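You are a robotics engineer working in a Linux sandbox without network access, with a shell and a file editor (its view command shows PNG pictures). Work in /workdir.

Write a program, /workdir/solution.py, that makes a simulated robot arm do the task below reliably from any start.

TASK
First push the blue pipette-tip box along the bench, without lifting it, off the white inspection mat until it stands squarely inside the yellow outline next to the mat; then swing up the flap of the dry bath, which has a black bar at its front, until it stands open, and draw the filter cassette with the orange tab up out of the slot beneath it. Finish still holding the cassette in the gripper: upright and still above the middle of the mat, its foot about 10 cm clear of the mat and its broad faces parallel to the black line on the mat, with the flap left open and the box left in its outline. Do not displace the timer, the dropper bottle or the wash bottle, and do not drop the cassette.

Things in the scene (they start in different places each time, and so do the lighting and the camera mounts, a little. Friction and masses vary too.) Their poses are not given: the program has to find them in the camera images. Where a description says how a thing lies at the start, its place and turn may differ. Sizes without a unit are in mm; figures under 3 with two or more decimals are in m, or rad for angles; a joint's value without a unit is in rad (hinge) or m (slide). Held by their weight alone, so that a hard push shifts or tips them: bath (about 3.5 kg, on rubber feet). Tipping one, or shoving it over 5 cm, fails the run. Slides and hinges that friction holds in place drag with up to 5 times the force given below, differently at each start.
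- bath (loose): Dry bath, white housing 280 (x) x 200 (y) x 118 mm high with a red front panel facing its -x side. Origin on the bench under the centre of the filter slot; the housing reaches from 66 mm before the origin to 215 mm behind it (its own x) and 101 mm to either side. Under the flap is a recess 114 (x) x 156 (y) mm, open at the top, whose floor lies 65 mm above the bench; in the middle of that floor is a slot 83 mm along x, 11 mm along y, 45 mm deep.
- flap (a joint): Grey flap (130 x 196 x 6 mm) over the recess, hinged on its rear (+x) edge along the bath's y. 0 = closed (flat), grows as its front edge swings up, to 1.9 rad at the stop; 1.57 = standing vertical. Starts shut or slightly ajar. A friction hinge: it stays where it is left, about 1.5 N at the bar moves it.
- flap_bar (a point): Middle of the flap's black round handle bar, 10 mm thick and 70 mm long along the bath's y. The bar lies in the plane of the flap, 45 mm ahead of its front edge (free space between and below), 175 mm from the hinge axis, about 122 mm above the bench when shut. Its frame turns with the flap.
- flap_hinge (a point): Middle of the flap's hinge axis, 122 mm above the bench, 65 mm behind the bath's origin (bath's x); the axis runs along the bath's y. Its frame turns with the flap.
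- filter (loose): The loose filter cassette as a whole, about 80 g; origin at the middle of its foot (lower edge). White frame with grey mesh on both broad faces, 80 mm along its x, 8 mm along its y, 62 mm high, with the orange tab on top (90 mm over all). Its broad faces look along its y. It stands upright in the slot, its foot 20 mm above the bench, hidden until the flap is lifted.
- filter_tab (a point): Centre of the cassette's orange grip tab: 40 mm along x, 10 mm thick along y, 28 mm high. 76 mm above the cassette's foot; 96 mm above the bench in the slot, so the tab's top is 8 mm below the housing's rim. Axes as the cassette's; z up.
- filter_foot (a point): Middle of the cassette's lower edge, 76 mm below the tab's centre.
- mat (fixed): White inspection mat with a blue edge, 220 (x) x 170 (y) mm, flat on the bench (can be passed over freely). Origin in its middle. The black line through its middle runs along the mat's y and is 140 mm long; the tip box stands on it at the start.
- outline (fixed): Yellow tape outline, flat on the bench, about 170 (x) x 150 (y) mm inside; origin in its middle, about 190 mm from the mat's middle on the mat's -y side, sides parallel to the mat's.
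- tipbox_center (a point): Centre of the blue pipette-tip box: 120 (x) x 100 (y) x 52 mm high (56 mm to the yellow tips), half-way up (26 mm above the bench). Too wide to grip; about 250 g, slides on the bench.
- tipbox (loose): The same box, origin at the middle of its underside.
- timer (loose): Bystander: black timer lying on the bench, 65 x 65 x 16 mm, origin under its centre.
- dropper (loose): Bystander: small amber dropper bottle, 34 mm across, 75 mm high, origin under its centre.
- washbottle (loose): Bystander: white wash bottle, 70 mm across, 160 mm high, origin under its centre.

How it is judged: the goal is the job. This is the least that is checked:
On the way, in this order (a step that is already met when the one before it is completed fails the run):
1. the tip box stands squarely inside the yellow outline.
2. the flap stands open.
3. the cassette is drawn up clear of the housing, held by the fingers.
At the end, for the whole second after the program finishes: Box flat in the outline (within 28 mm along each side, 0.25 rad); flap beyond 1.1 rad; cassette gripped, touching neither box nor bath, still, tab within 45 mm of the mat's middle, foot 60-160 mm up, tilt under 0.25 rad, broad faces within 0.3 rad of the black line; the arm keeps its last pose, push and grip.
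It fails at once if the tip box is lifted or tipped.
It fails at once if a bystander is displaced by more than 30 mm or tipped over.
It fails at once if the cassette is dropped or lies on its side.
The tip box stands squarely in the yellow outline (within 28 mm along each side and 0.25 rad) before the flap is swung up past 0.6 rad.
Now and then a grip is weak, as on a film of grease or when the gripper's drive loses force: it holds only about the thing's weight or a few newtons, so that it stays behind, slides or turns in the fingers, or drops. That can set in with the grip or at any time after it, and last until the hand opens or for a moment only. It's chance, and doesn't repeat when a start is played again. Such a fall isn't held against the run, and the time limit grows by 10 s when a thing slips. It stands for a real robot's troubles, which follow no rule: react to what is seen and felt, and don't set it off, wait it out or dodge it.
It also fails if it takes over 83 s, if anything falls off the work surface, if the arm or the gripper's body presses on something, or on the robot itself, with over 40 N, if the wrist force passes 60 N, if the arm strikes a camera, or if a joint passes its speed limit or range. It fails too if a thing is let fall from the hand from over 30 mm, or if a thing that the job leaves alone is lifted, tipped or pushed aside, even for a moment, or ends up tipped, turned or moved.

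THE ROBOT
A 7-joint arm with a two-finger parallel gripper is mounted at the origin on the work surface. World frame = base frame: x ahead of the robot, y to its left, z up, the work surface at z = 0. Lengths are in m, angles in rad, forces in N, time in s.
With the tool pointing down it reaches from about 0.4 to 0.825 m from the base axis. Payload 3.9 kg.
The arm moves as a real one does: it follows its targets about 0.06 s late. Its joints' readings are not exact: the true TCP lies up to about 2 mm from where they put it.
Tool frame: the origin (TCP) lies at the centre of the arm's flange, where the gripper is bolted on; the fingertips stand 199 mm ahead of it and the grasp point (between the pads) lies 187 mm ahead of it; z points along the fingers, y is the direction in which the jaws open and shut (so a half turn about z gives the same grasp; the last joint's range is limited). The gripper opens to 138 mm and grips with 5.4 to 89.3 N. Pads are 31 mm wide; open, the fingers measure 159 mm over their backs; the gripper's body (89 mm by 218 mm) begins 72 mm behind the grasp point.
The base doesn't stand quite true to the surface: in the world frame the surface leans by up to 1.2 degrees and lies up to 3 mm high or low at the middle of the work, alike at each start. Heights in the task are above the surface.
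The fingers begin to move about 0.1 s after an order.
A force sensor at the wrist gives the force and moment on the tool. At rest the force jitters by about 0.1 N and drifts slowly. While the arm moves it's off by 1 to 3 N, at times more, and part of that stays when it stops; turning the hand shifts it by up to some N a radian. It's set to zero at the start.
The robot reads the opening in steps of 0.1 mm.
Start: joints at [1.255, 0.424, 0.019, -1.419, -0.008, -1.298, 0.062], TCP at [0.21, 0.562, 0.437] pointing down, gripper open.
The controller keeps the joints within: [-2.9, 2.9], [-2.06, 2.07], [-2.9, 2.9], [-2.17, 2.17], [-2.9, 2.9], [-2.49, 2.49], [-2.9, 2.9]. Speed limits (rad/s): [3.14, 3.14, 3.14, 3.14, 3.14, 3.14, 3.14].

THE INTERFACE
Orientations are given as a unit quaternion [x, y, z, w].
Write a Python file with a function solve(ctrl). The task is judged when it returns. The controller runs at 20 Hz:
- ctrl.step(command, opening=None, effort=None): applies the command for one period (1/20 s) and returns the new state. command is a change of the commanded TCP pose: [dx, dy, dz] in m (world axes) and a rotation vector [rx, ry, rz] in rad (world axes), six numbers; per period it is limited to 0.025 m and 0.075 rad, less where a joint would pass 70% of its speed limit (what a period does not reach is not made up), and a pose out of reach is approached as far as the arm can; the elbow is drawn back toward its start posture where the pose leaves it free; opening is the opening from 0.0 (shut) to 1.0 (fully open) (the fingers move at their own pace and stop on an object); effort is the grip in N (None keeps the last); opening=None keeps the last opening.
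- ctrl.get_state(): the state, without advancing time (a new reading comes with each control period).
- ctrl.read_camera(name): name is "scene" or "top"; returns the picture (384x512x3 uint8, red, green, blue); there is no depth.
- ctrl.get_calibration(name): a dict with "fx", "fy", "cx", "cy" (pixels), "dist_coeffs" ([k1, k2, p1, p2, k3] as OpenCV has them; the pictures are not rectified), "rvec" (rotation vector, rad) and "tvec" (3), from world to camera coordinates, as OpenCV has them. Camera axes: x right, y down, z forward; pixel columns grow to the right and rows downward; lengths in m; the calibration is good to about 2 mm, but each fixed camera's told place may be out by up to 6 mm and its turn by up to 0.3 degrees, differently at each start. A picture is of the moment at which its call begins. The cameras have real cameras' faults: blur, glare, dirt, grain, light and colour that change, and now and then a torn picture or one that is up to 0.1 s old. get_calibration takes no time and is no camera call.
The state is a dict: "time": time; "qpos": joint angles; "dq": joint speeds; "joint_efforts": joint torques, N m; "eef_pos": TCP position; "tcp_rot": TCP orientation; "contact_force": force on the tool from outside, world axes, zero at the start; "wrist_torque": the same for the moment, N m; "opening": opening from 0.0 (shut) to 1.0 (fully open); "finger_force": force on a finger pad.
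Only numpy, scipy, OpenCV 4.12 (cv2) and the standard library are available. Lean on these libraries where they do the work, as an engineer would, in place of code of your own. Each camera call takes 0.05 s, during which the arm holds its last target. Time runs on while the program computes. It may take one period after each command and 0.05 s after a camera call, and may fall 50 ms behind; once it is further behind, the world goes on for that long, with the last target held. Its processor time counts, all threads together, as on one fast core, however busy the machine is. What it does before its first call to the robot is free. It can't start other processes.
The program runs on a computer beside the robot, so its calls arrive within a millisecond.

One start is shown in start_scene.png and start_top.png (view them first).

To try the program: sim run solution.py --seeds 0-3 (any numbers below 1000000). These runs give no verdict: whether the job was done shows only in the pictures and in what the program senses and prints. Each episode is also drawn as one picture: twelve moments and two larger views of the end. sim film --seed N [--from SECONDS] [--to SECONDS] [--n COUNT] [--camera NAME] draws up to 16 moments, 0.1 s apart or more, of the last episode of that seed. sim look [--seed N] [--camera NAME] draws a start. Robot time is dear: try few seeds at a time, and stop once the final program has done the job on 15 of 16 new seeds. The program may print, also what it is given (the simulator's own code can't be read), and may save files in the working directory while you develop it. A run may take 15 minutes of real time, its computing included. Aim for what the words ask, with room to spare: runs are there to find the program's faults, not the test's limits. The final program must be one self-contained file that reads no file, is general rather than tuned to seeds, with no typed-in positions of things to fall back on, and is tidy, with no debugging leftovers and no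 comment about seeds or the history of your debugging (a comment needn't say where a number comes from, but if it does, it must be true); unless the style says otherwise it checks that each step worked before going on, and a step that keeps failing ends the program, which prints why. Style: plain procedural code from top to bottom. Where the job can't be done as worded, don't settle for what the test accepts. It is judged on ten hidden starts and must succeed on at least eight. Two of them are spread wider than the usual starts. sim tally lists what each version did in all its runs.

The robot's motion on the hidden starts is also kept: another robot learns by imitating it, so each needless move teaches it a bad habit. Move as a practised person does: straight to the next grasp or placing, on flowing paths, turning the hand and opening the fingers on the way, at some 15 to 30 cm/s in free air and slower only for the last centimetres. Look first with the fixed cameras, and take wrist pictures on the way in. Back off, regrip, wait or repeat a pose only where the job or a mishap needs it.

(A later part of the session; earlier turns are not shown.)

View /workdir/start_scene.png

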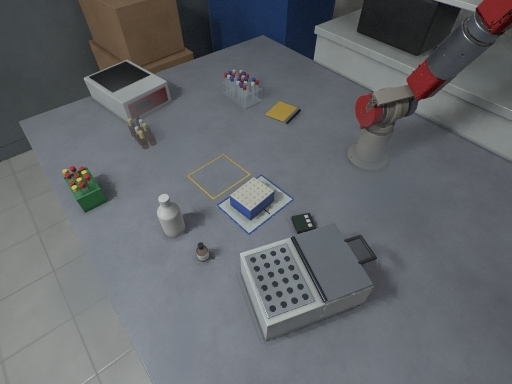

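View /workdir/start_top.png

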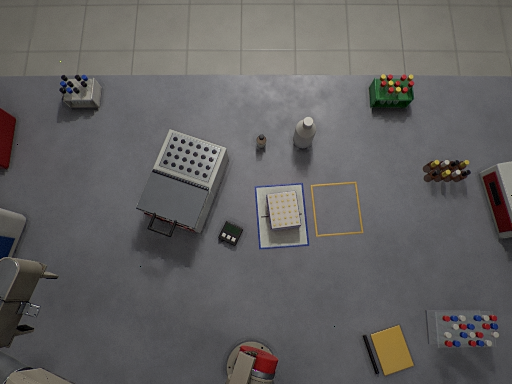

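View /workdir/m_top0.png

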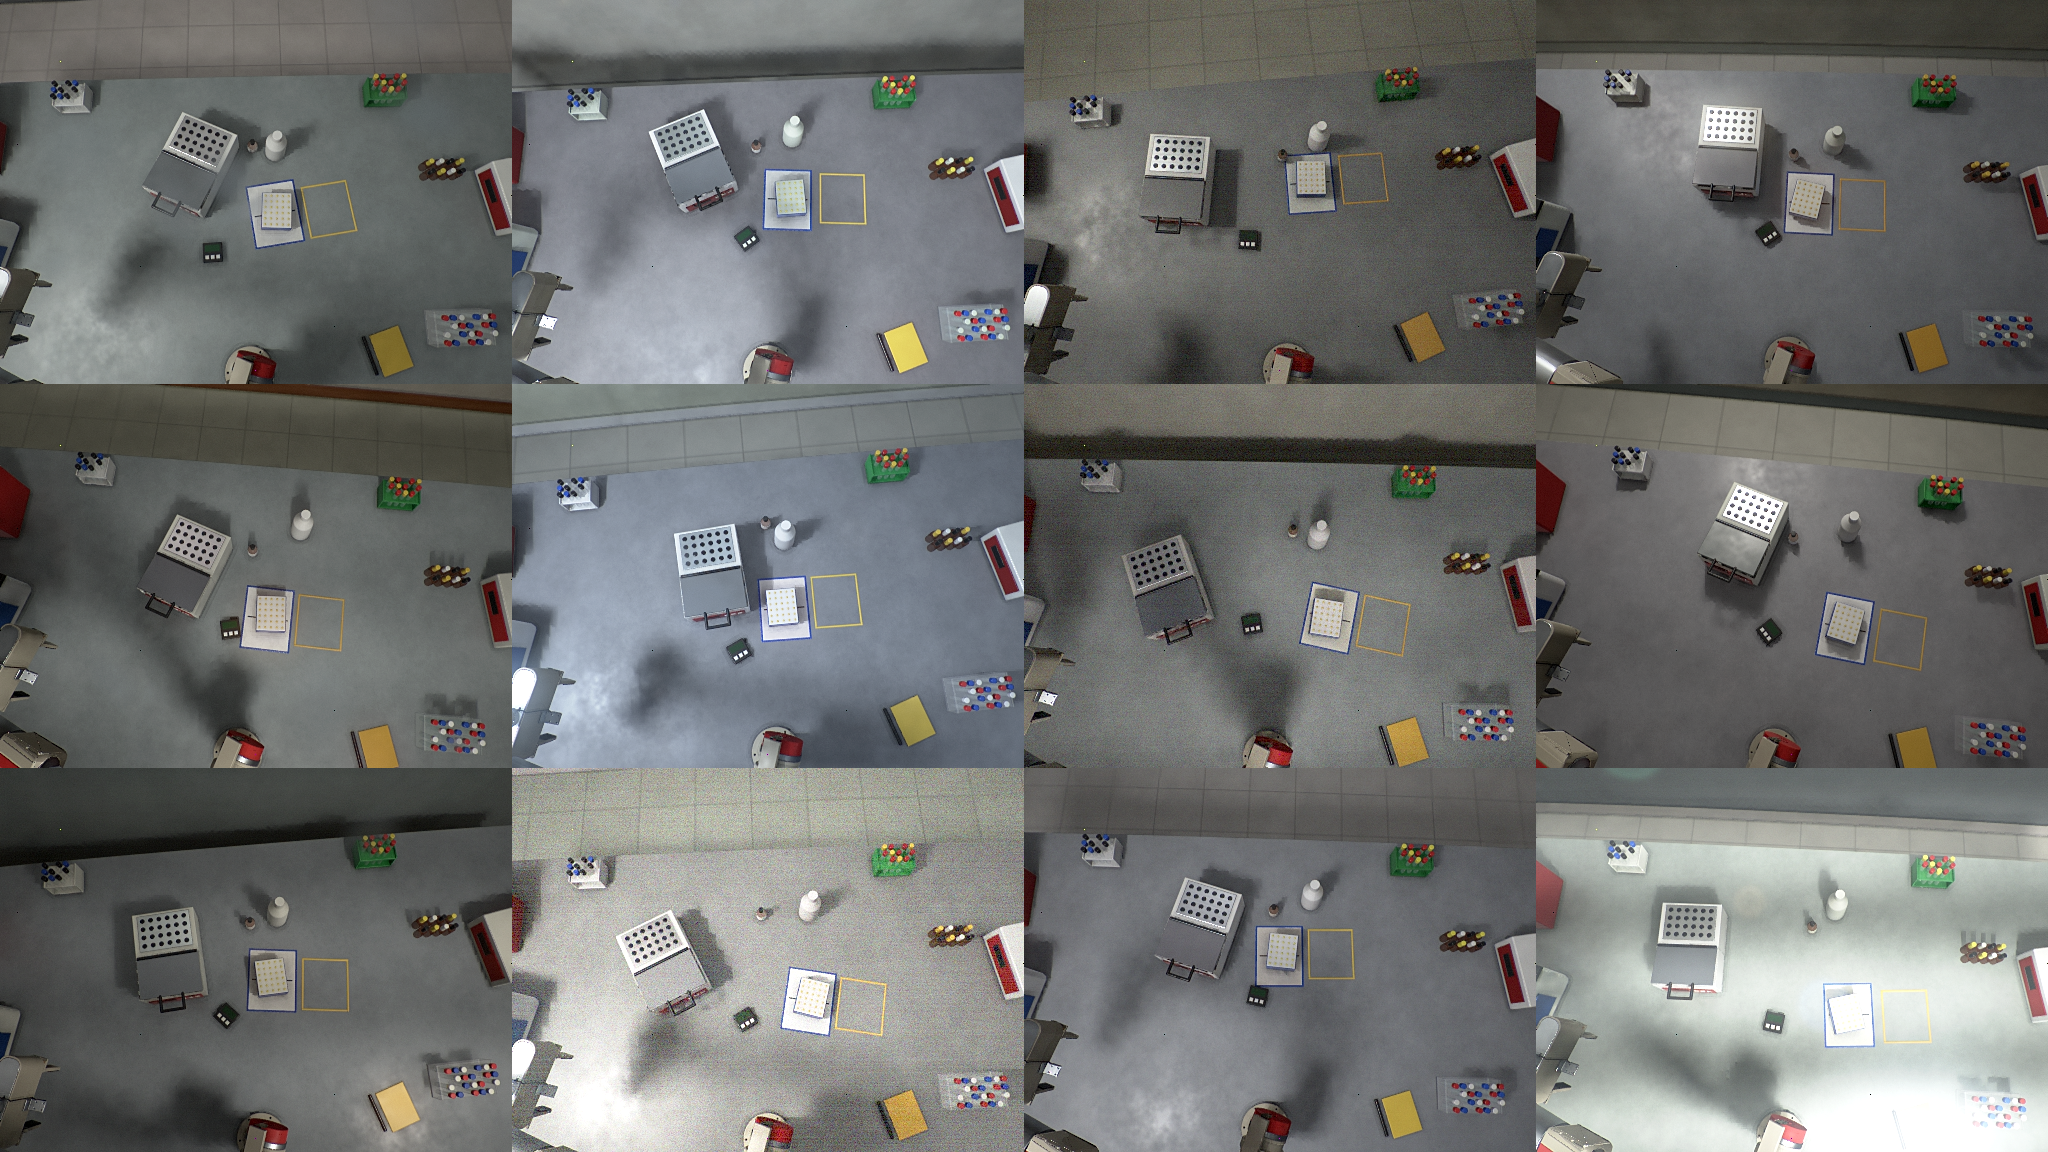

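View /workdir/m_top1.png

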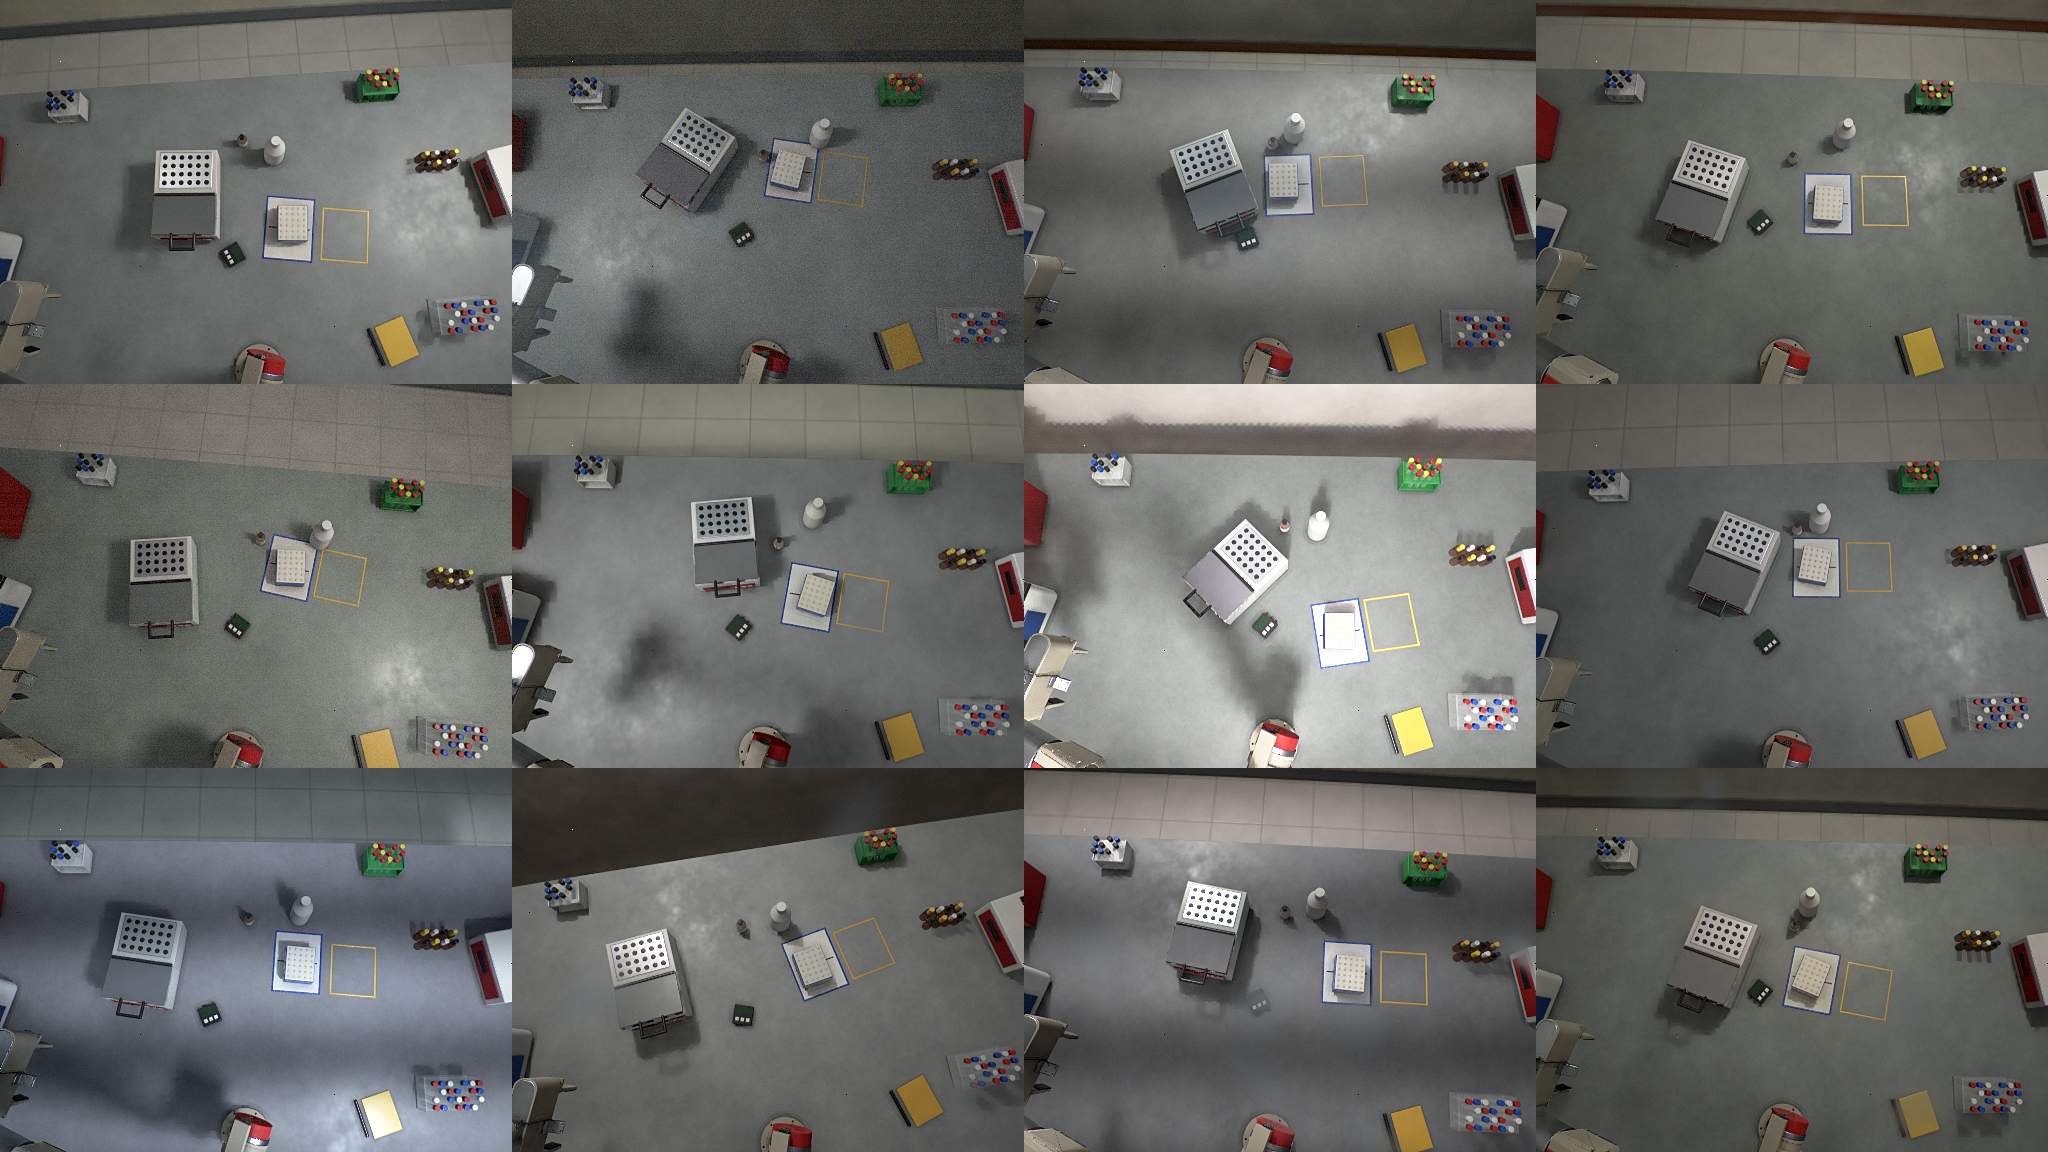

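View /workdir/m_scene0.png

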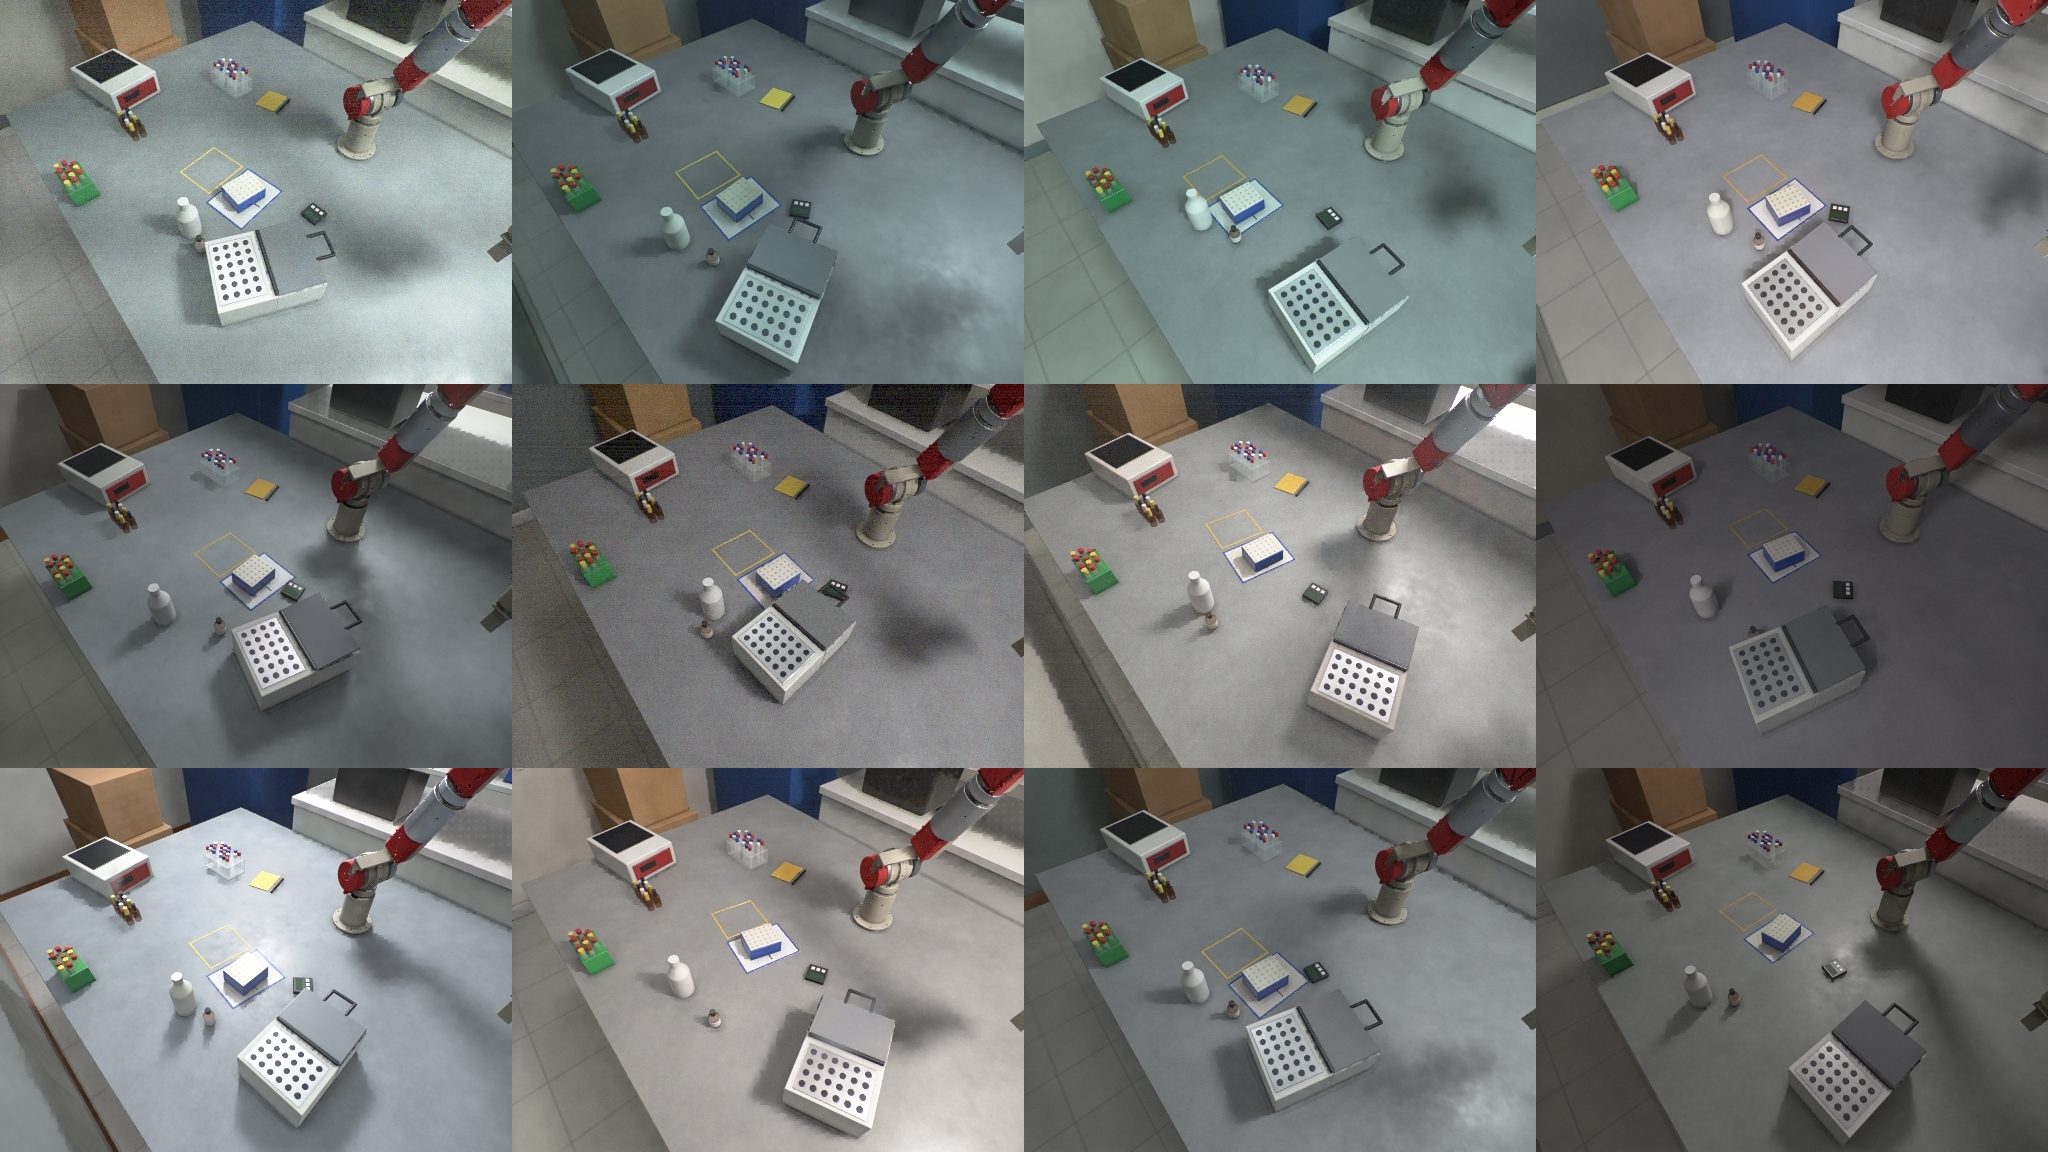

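```bash
cd /workdir; cat > dv.py <<'E'
import pickle,cv2,numpy as np
def load(s): return pickle.load(open(f'data/s{s}.pkl','rb'))
def proj(c,P):
    K=np.array([[c['fx'],0,c['cx']],[0,c['fy'],c['cy']],[0,0,1]])
    return cv2.projectPoints(np.asarray(P,float).reshape(-1,3),c['rvec'],c['tvec'],K,c['dist_coeffs'])[0].reshape(np.shape(P)[:-1]+(2,))
def rect(im,c,z,x0,x1,y0,y1,r):
    X,Y=np.meshgrid(np.arange(x1,x0,-r),np.arange(y1,y0,-r),indexing='ij')
    uv=proj(c,np.dstack([X,Y,X*0+z])).astype(np.float32)
    return cv2.remap(im,uv,None,cv2.INTER_CUBIC)
E
python3 - <<'E'
from dv import *
d=load(12)
for n in('top','scene'):
    c=d['cal_'+n];R=cv2.Rodrigues(c['rvec'])[0];print(-R.T@c['tvec'])
rows=[]
for z in(0,.12):
  rows.append(np.hstack([rect(np.mean(d[n],0).astype(np.uint8),d['cal_'+n],z,.3,.9,-.45,.45,.001) for n in('top','scene')]))
cv2.imwrite('z1.png',np.vstack(rows)[...,::-1])
o=[]
for s in (9,11,2,22):
  d=load(s);o.append(np.hstack([cv2.resize(i[100:290,100:400],None,fx=2,fy=2) for i in d['top']]))
cv2.imwrite('z2.png',np.vstack(o)[...,::-1])
E
```

View /workdir/z1.png

View /workdir/z2.png

```text
[ 0.27469052 -0.02627978  1.26162631]
[0.90530989 0.41620276 0.87761289]
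```

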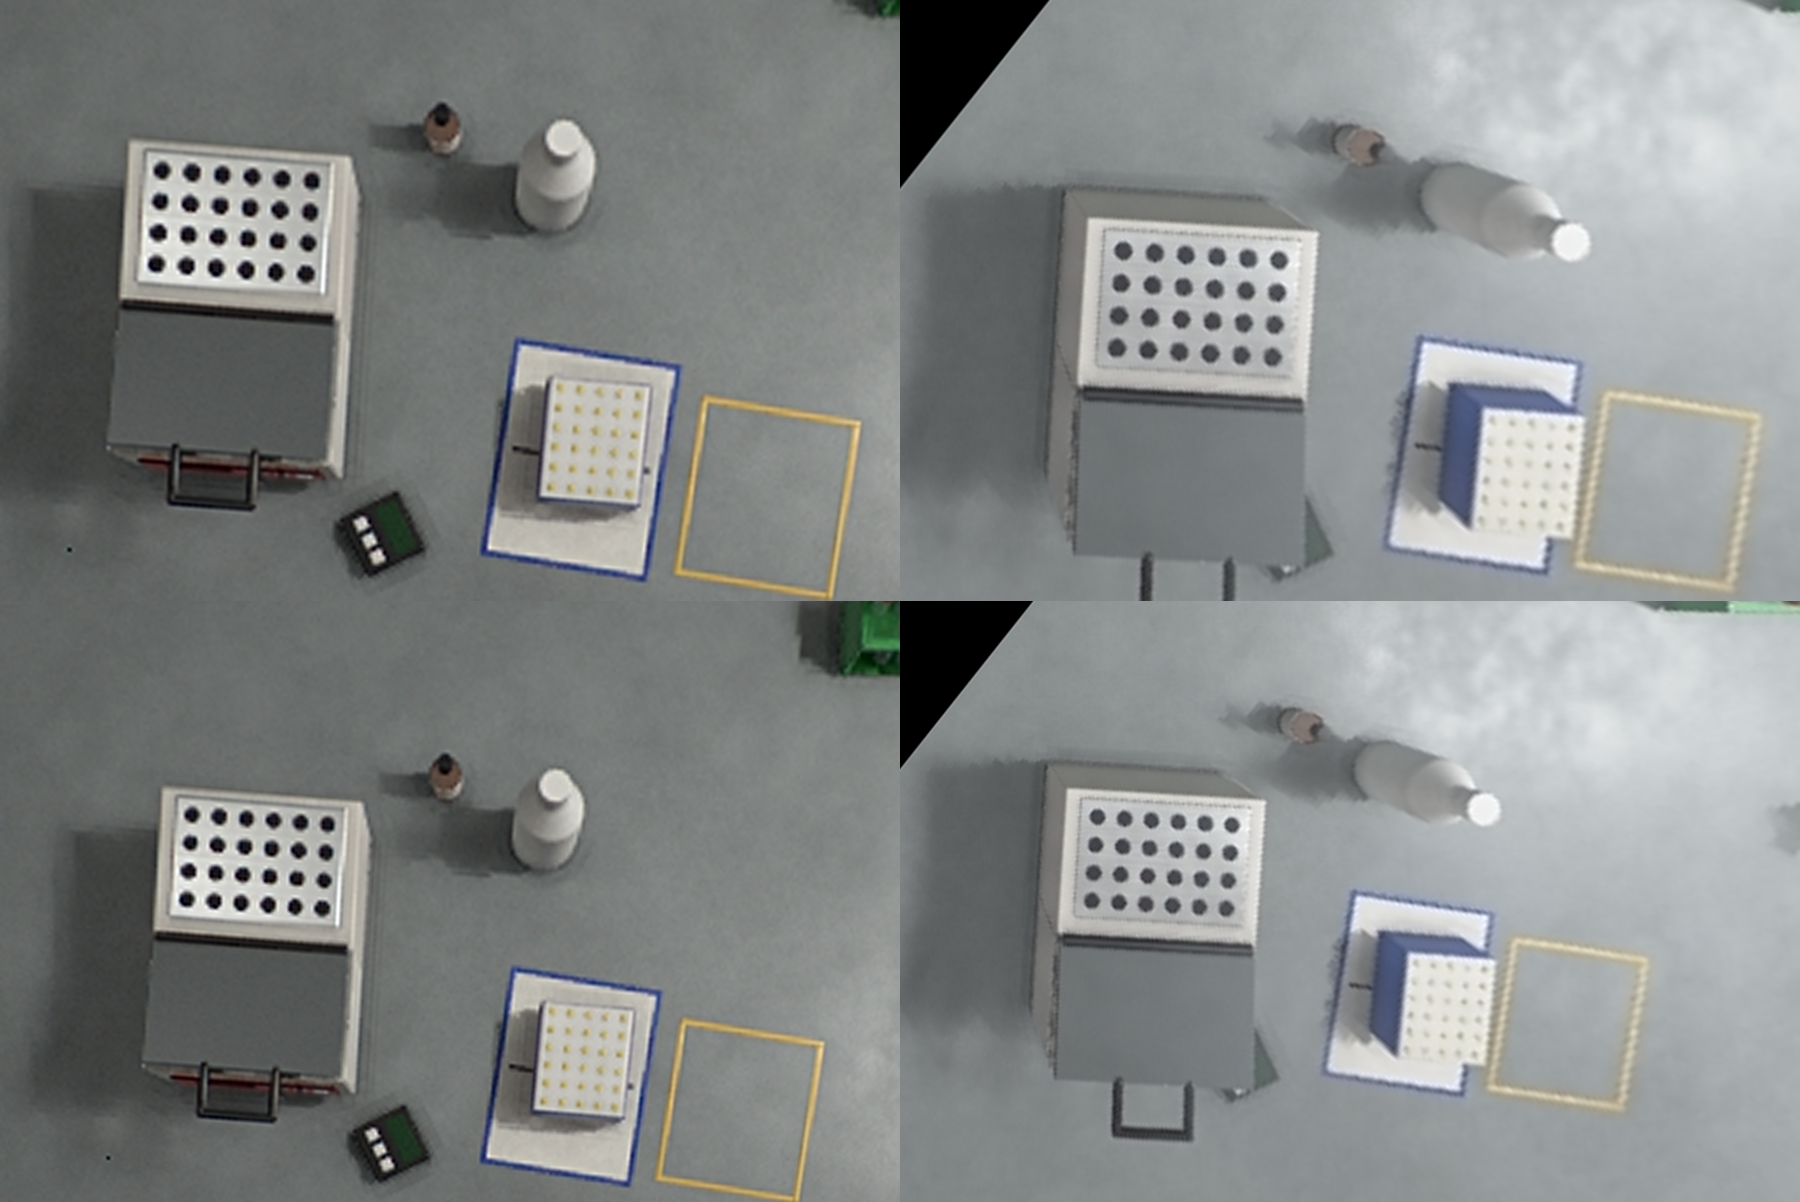

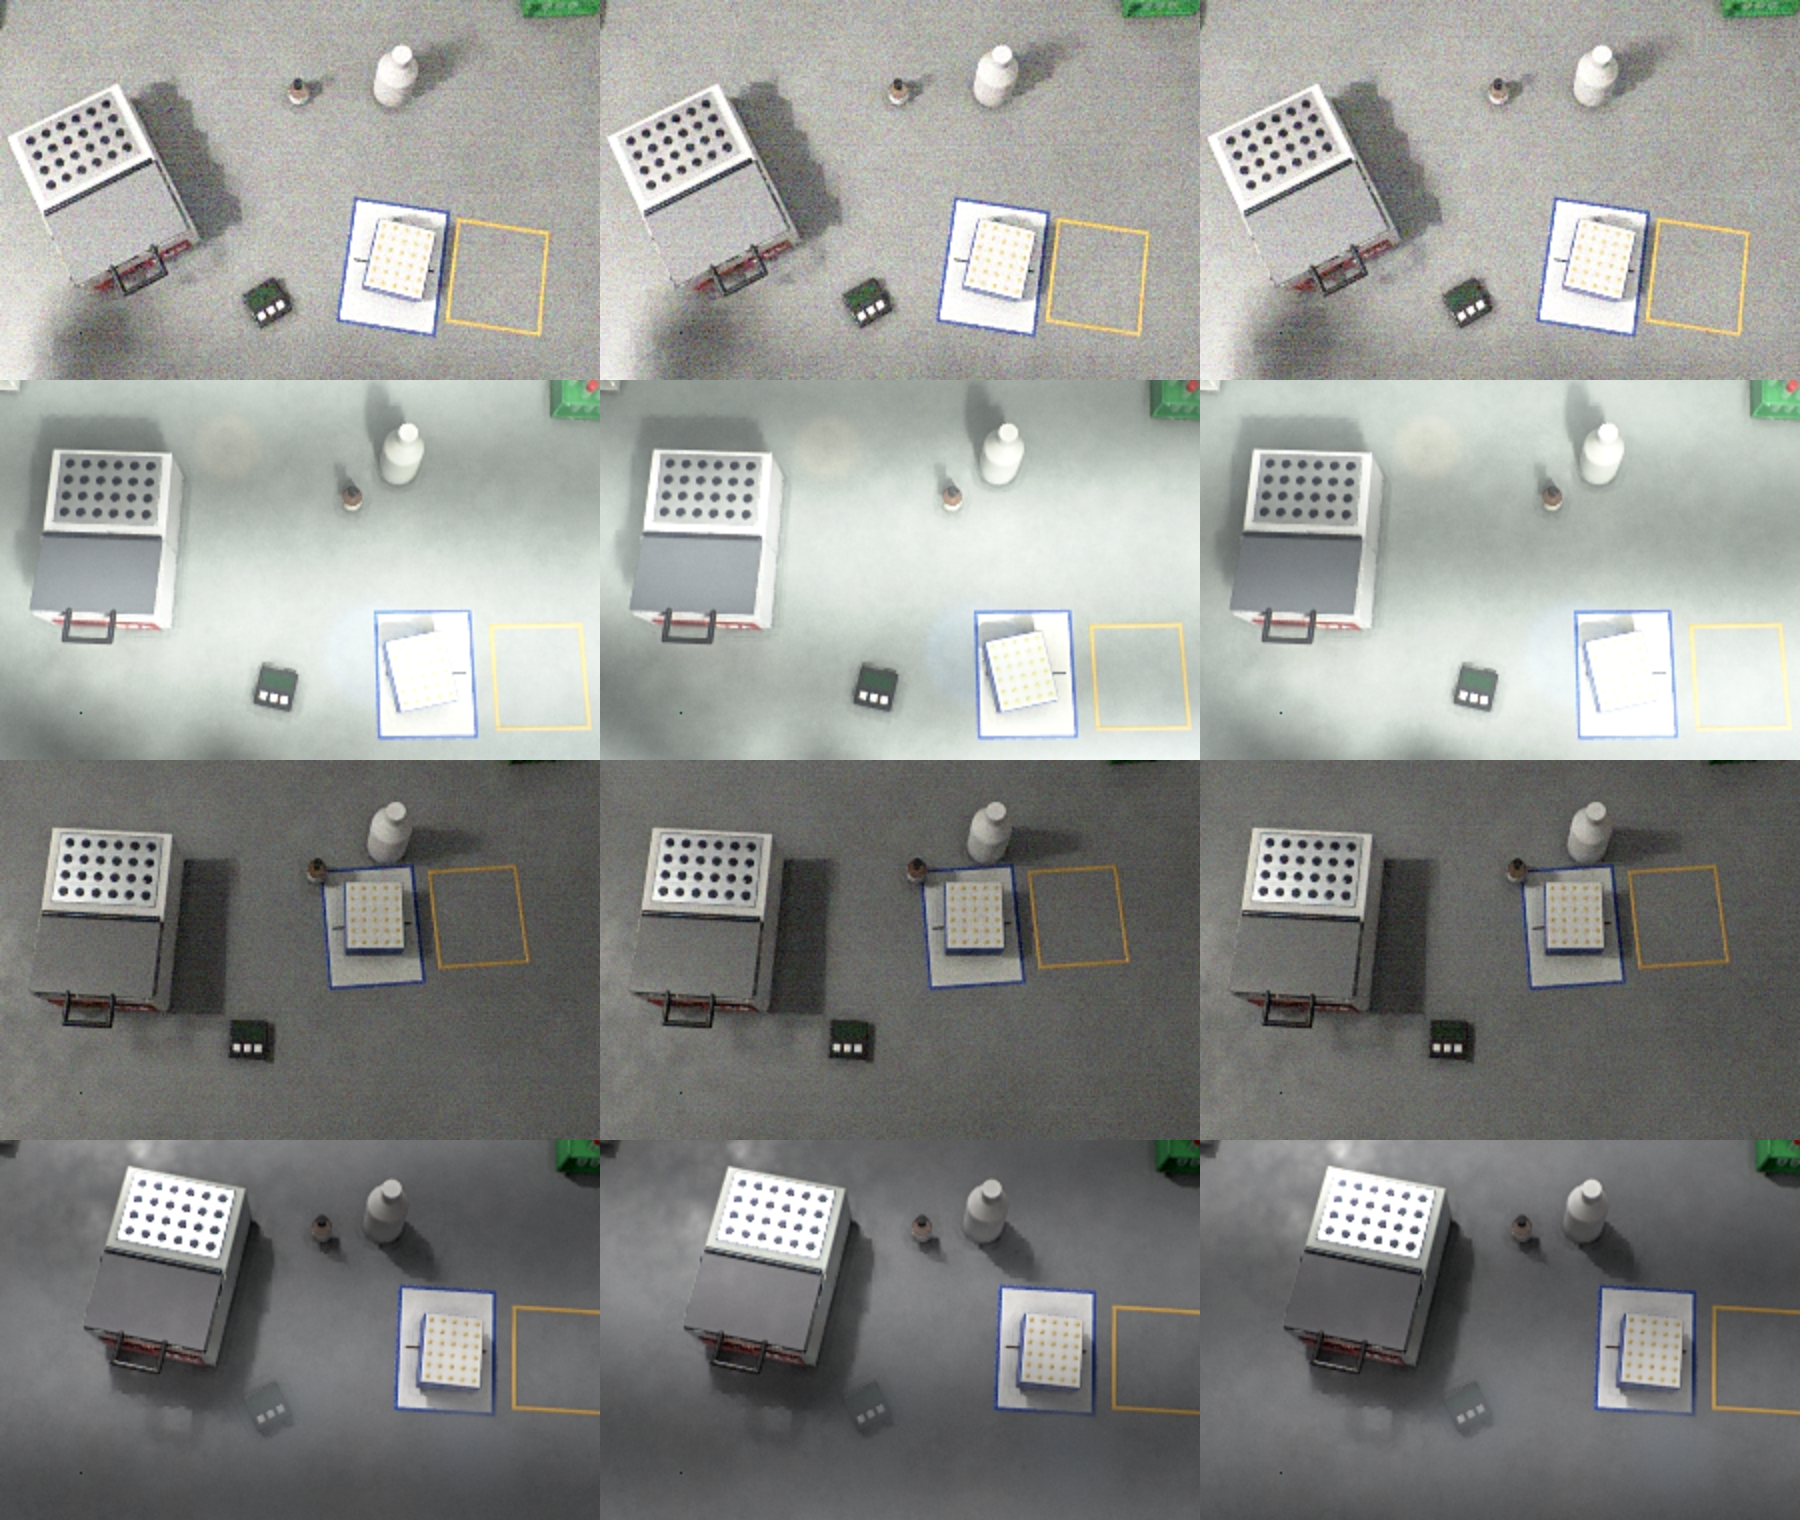

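```bash
cd /workdir; cat > probe2.py <<'E'
import numpy as np, pickle
from scipy.spatial.transform import Rotation as Ro
def solve(ctrl):
    s=ctrl.get_state(); log=[]; pics=[]
    for _ in range(6): s=ctrl.step(np.zeros(6)); print(s['eef_pos'],s['contact_force'])
    C={'p':s['eef_pos'].copy(),'R':Ro.from_quat(s['tcp_rot'])}
    def go(p,R,op=None):
        s=ctrl.step(np.r_[p-C['p'],(R*C['R'].inv()).as_rotvec()],op); C['p']=p.copy();C['R']=R
        log.append((p.copy(),R.as_quat(),s)); return s
    def move(p,R,op=None,v=.25):
        p=np.array(p,float);p0=C['p'];R0=C['R'];rv=(R*R0.inv()).as_rotvec()
        n=int(max(np.linalg.norm(p-p0)/v,np.linalg.norm(rv)/.8,.4)*20*1.3)
        for i in range(1,n+1):
            u=i/n;u=u*u*(3-2*u); s=go(p0+u*(p-p0),Ro.from_rotvec(u*rv)*R0,op)
        for _ in range(4): s=go(p,R,op)
        print('at',p,np.round(1e3*(s['eef_pos']-p),1),np.round((Ro.from_quat(s['tcp_rot'])*R.inv()).as_rotvec(),4),np.round(s['qpos'],2),np.round(s['contact_force'],1),s['opening'])
        return s
    def down(y): return Ro.from_euler('z',y)*Ro.from_euler('x',np.pi)
    def snap(): pics.append((ctrl.get_state(),{n:(ctrl.read_camera(n),ctrl.get_calibration(n)) for n in('top','scene')}))
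    R=down(np.pi/2)
    def touch(x,y):
        move([x,y,.42],R,0.);s=move([x,y,.215],R);f0=s['contact_force'][2];p=C['p'].copy()
        while p[2]>.18:
            p[2]-=.0005;s=go(p,R)
            if s['contact_force'][2]-f0>3:break
        print('TOUCH',s['eef_pos']+Ro.from_quat(s['tcp_rot']).apply([0,0,.199]),p,s['contact_force'][2]-f0)
        move([x,y,.42],R)
    touch(.42,.42);touch(.66,.42)
    move([.66,.2,.55],R,1.);snap()
    move([.66,.1,.55],down(np.pi/4),.4);snap()
    move([.66,.1,.55],down(0),.4);snap()
    touch(.64,.02);touch(.68,-.3);touch(.42,-.32)
    pickle.dump((log,pics),open('data/touch.pkl','wb'))
E
sim run probe2.py --seeds 12; python3 - <<'E'
from dv import *
log,pics=pickle.load(open('data/touch.pkl','rb'))
cv2.imwrite('z1.png',cv2.resize(np.vstack([np.hstack([p[1][n][0] for p in pics]) for n in('top','scene')]),None,fx=1.3,fy=1.3)[...,::-1])
for p,q,s in log[:50]: print(round(s['time'],2),np.round(1e3*p),np.round(1e3*(s['eef_pos']-p),1),np.round(s['contact_force'],1),round(s['opening'],3))
E
ls pics
```

View /workdir/z1.png

```text
seed 12: ran (39.35 s)
  peaks (forces smoothed over 0.04 s; joint_speed as a share of its limit): {'wrist_N': 5.48, 'joint_speed': 0.3}
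  printed:
    [0.21034236 0.56479151 0.43090206] [-0.17031608  0.3566473  -0.10075792]
    [0.21047515 0.56473285 0.43083065] [ 0.22346816  0.11748832 -0.59783742]
    [0.21045944 0.564781   0.43101183] [ 0.33970157  0.64206796 -0.24794057]
    [0.21034725 0.56477999 0.43088729] [ 0.01472359  0.282891   -0.50126079]
    [0.21047293 0.56476833 0.43088496] [ 0.19501585  0.38713588 -0.46979232]
    [0.21045146 0.56473893 0.43099086] [ 0.04420034  0.05220586 -0.11831463]
    at [0.42 0.42 0.42] [-0.7 -2.1  6.1] [ 0.008  -0.0049  0.0044] [ 0.83  0.41  0.01 -1.46 -0.   -1.25 -0.73] [-0.2  0.1 -0.4] 0.0029219363279546443
    at [0.42  0.42  0.215] [ 0.5 -1.6  6.6] [ 0.0094 -0.0074  0.0018] [ 0.84  0.62 -0.01 -1.69  0.01 -0.81 -0.74] [ 0.2  0.5 -0.9] 0.0029219363279546443
    TOUCH [0.42074031 0.41867483 0.0055008 ] [0.42  0.42  0.197] 5.213800102014726
    at [0.42 0.42 0.42] [-0.6 -3.2  3.1] [ 0.0031 -0.0008  0.0007] [ 0.84  0.42 -0.   -1.47  0.   -1.25 -0.73] [-0.3  0.3 -0.1] 0.0029219363279546443
    at [0.66 0.42 0.42] [ 0.6 -5.3  8.7] [ 0.0093 -0.0084 -0.002 ] [ 0.56  0.82  0.11 -0.76 -0.08 -1.56 -0.93] [ 0.2 -0.   0.5] 0.0029219363279546443
    at [0.66  0.42  0.215] [-1.4  0.6  6.8] [ 0.0084 -0.0072  0.0066] [ 0.57  0.93  0.08 -1.05 -0.07 -1.15 -0.93] [-0.   0.2 -0.5] 0.0029219363279546443
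    TOUCH [0.66085799 0.41853088 0.00851526] [0.66 0.42 0.2 ] 3.4127500913967803
    at [0.66 0.42 0.42] [-0.2 -2.5  2. ] [0.0036 0.0003 0.0015] [ 0.56  0.82  0.13 -0.77 -0.1  -1.56 -0.92] [ 0.   0.3 -0.2] 0.0029219363279546443
    at [0.66 0.2  0.55] [-1.3 -0.2  5.8] [ 0.0077 -0.005   0.006 ] [ 0.29  0.59  0.1  -0.86 -0.05 -1.69 -1.2 ] [-0.4  0.5 -0. ] 1.0002762029364733
    at [0.66 0.1  0.55] [-0.2 -2.6  7.4] [ 0.003  -0.0112  0.0005] [ 0.21  0.55 -0.03 -0.93  0.02 -1.66 -0.6 ] [-0.1  0.4 -0.3] 0.4003052769297863
    at [0.66 0.1  0.55] [-2.1 -3.3  7.7] [-0.0043 -0.0085 -0.0011] [ 0.24  0.56 -0.09 -0.92  0.04 -1.66  0.17] [0.1 0.7 0.1] 0.4003052769297863
    at [0.64 0.02 0.42] [ 0.6 -3.   5.7] [ 0.0064 -0.005   0.0037] [-0.03  0.49  0.17 -1.34 -0.07 -1.31 -1.44] [-0.2  0.1  0.2] 0.0029219363279546443
    at [0.64  0.02  0.215] [-0.4 -2.7  8. ] [ 0.0069 -0.0086  0.0019] [ 0.02  0.68  0.09 -1.57 -0.06 -0.89 -1.44] [-0.1  0.4  0.1] 0.0029219363279546443
    TOUCH [0.64074927 0.01868123 0.0019183 ] [0.64   0.02   0.1935] 3.1218097055249117
    at [0.64 0.02 0.42] [-0.7 -2.8  3.1] [0.006  0.0005 0.0003] [ 0.04  0.5   0.06 -1.33 -0.02 -1.31 -1.47] [ 0.   0.2 -0.5] 0.0029219363279546443
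    at [ 0.68 -0.3   0.42] [ 0.3 -0.6  7.3] [ 0.008  -0.0069  0.0052] [-0.41  0.73  0.09 -0.93 -0.05 -1.48 -1.92] [-0.4 -0.   0.2] 0.0029219363279546443
    at [ 0.68  -0.3    0.215] [ 1.5 -0.7  6.4] [ 0.0069 -0.0066  0.0059] [-0.41  0.86  0.07 -1.2  -0.05 -1.08 -1.92] [ 0.1  0.1 -0.4] 0.0029219363279546443
    TOUCH [ 0.68073962 -0.30134356 -0.00229031] [ 0.68  -0.3    0.189] 3.942393856841757
    at [ 0.68 -0.3   0.42] [-0.2 -2.7  3. ] [ 0.0092 -0.0012  0.0014] [-0.43  0.73  0.11 -0.94 -0.06 -1.48 -1.91] [-0.2  0.2 -0.5] 0.0029219363279546443
    at [ 0.42 -0.32  0.42] [-0.1 -2.5  8.2] [ 0.0052 -0.0074  0.0023] [-0.57  0.3  -0.03 -1.62  0.02 -1.21 -2.18] [-0.1 -0.3 -0.2] 0.0029219363279546443
    at [ 0.42  -0.32   0.215] [-0.3 -2.9  7.5] [ 0.0052 -0.0075  0.0012] [-0.57  0.54 -0.03 -1.86  0.04 -0.74 -2.2 ] [ 0.1  0.3 -0.2] 0.0029219363279546443
    TOUCH [ 0.42073497 -0.32132414 -0.00586889] [ 0.42  -0.32   0.186] 5.254079337523298
    at [ 0.42 -0.32  0.42] [-0.8 -2.4  3.6] [ 0.01   -0.0021  0.0007] [-0.56  0.31 -0.04 -1.63  0.02 -1.21 -2.18] [-0.3  0.1 -0.3] 0.0029219363279546443
seed 12 drawn, picture: /workdir/pics/film_29_12.png
1 run
0.35 [211. 564. 431.] [-1.   0.7 -0.1] [-0.3  0.3 -0.5] 1.0
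0.4 [214. 562. 431.] [-3.4  2.4  0.1] [-0.2  0.3 -0.5] 1.0
0.45 [218. 559. 431.] [-7.   5.   0.5] [-0.1  0.8 -1. ] 0.957
0.5 [224. 556. 430.] [-11.6   8.    1.9] [-0.3 -0.6 -0.7] 0.878
0.55 [231. 551. 430.] [-14.9  10.6   3.9] [-2.8  2.3  1. ] 0.786
0.6 [239. 545. 430.] [-14.8  11.    4.6] [-0.4  0.9  0.3] 0.69
0.65 [248. 539. 429.] [-14.8  11.3   4.6] [ 0.4  0.7 -0.1] 0.591
0.7 [258. 532. 429.] [-15.4  12.1   4.8] [-0.2  1.3  0.4] 0.493
0.75 [268. 525. 428.] [-16.2  12.8   4.9] [-0.1  0.7 -0.7] 0.393
0.8 [280. 517. 427.] [-16.5  13.2   5.1] [-1.   1.3 -0.2] 0.295
0.85 [291. 509. 427.] [-16.4  13.5   5.2] [-0.9  1.5  0. ] 0.197
0.9 [303. 501. 426.] [-16.3  13.7   5.3] [-0.3 -0.2  0.8] 0.097
0.95 [315. 492. 425.] [-16.2  13.8   5.3] [-0.1  0.6  0.5] 0.034
1.0 [327. 484. 425.] [-15.9  13.8   5.3] [-1.6  1.2 -0.6] 0.012
1.05 [339. 476. 424.] [-15.5  13.8   5.3] [-0.7  0.  -0.4] 0.004
1.1 [351. 468. 424.] [-14.8  13.4   5.4] [-0.9 -0.4 -0.6] 0.003
1.15 [362. 460. 423.] [-13.9  12.6   6.1] [ 0.3  0.2 -0.6] 0.003
1.2 [373. 453. 422.] [-12.7  11.2   6.7] [ 0.2  1.1 -0.3] 0.003
1.25 [383. 446. 422.] [-11.1   9.    7.1] [ 0.4 -0.2 -2.3] 0.003
1.3 [392. 440. 421.] [-9.   6.   7.6] [0.1 0.2 0.5] 0.003
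1.35 [400. 434. 421.] [-6.9  2.8  7.2] [ 2.4 -0.9 -0. ] 0.003
1.4 [407. 429. 421.] [-5.8  0.4  6.4] [ 1.2 -1.1 -1.3] 0.003
1.45 [412. 425. 420.] [-4.9 -0.9  6.2] [ 1.1 -0.9 -0.1] 0.003
1.5 [416. 422. 420.] [-3.7 -1.6  6.2] [ 1.   0.  -0.2] 0.003
1.55 [419. 421. 420.] [-2.3 -2.   6.1] [ 0.2 -0.4 -0.1] 0.003
1.6 [420. 420. 420.] [-0.7 -2.3  6. ] [ 1.   0.1 -0.6] 0.003
1.65 [420. 420. 420.] [ 0. -3.  6.] [ 0.2 -0.5 -0.1] 0.003
1.7 [420. 420. 420.] [-0.1 -2.8  6.1] [ 0.1 -0.2  0. ] 0.003
1.75 [420. 420. 420.] [-0.4 -2.4  6.1] [-0.2  0.1 -0.2] 0.003
1.8 [420. 420. 420.] [-0.7 -2.1  6.1] [-0.2  0.1 -0.4] 0.003
1.85 [420. 420. 419.] [-0.9 -1.9  7.4] [-0.2  0.1 -0.3] 0.003
1.9 [420. 420. 415.] [-0.9 -1.6 11.1] [-0.3  0.2  0.5] 0.003
1.95 [420. 420. 409.] [-0.4 -1.1 15.6] [-0.8  0.1  2.9] 0.003
2.0 [420. 420. 401.] [ 0.3 -0.5 18.5] [0.4 0.3 1.9] 0.003
2.05 [420. 420. 391.] [ 0.9  0.1 19.8] [1.9 1.5 0.6] 0.003
2.1 [420. 420. 379.] [ 0.9  0.2 21.1] [1.7 0.5 0.2] 0.003
2.15 [420. 420. 367.] [ 0.9  0.1 22.3] [0.4 0.4 0.6] 0.003
2.2 [420. 420. 353.] [ 1.   0.1 23.2] [0.7 0.  0.4] 0.003
2.25 [420. 420. 339.] [ 1.   0.2 23.7] [ 0.3  0.1 -0.4] 0.003
2.3 [420. 420. 325.] [ 1.1  0.3 24.1] [ 0.7 -1.  -0.8] 0.003
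2.35 [420. 420. 310.] [ 1.1  0.4 24.1] [ 0.5 -0.3 -1.1] 0.003
2.4 [420. 420. 296.] [ 1.2  0.5 23.8] [ 1.  -0.5 -1.4] 0.003
2.45 [420. 420. 282.] [ 1.2  0.5 23.3] [-0.5 -0.1 -1.8] 0.003
2.5 [420. 420. 268.] [ 1.2  0.6 22.5] [ 0.5 -1.4 -0.9] 0.003
2.55 [420. 420. 256.] [ 1.2  0.6 21.4] [-0.  -0.  -0.3] 0.003
2.6 [420. 420. 244.] [ 1.2  0.7 20. ] [-0.   0.3 -1.2] 0.003
2.65 [420. 420. 234.] [ 1.2  0.7 18.4] [-0.3  0.9 -1.2] 0.003
2.7 [420. 420. 226.] [ 1.2  0.7 16.5] [-0.2  0.9 -2. ] 0.003
2.75 [420. 420. 220.] [ 1.2  0.7 14.3] [-0.3 -0.  -1.6] 0.003
2.8 [420. 420. 216.] [ 1.1  0.6 11.8] [-0.2  0.2 -2.2] 0.003
film_29_12.png
```

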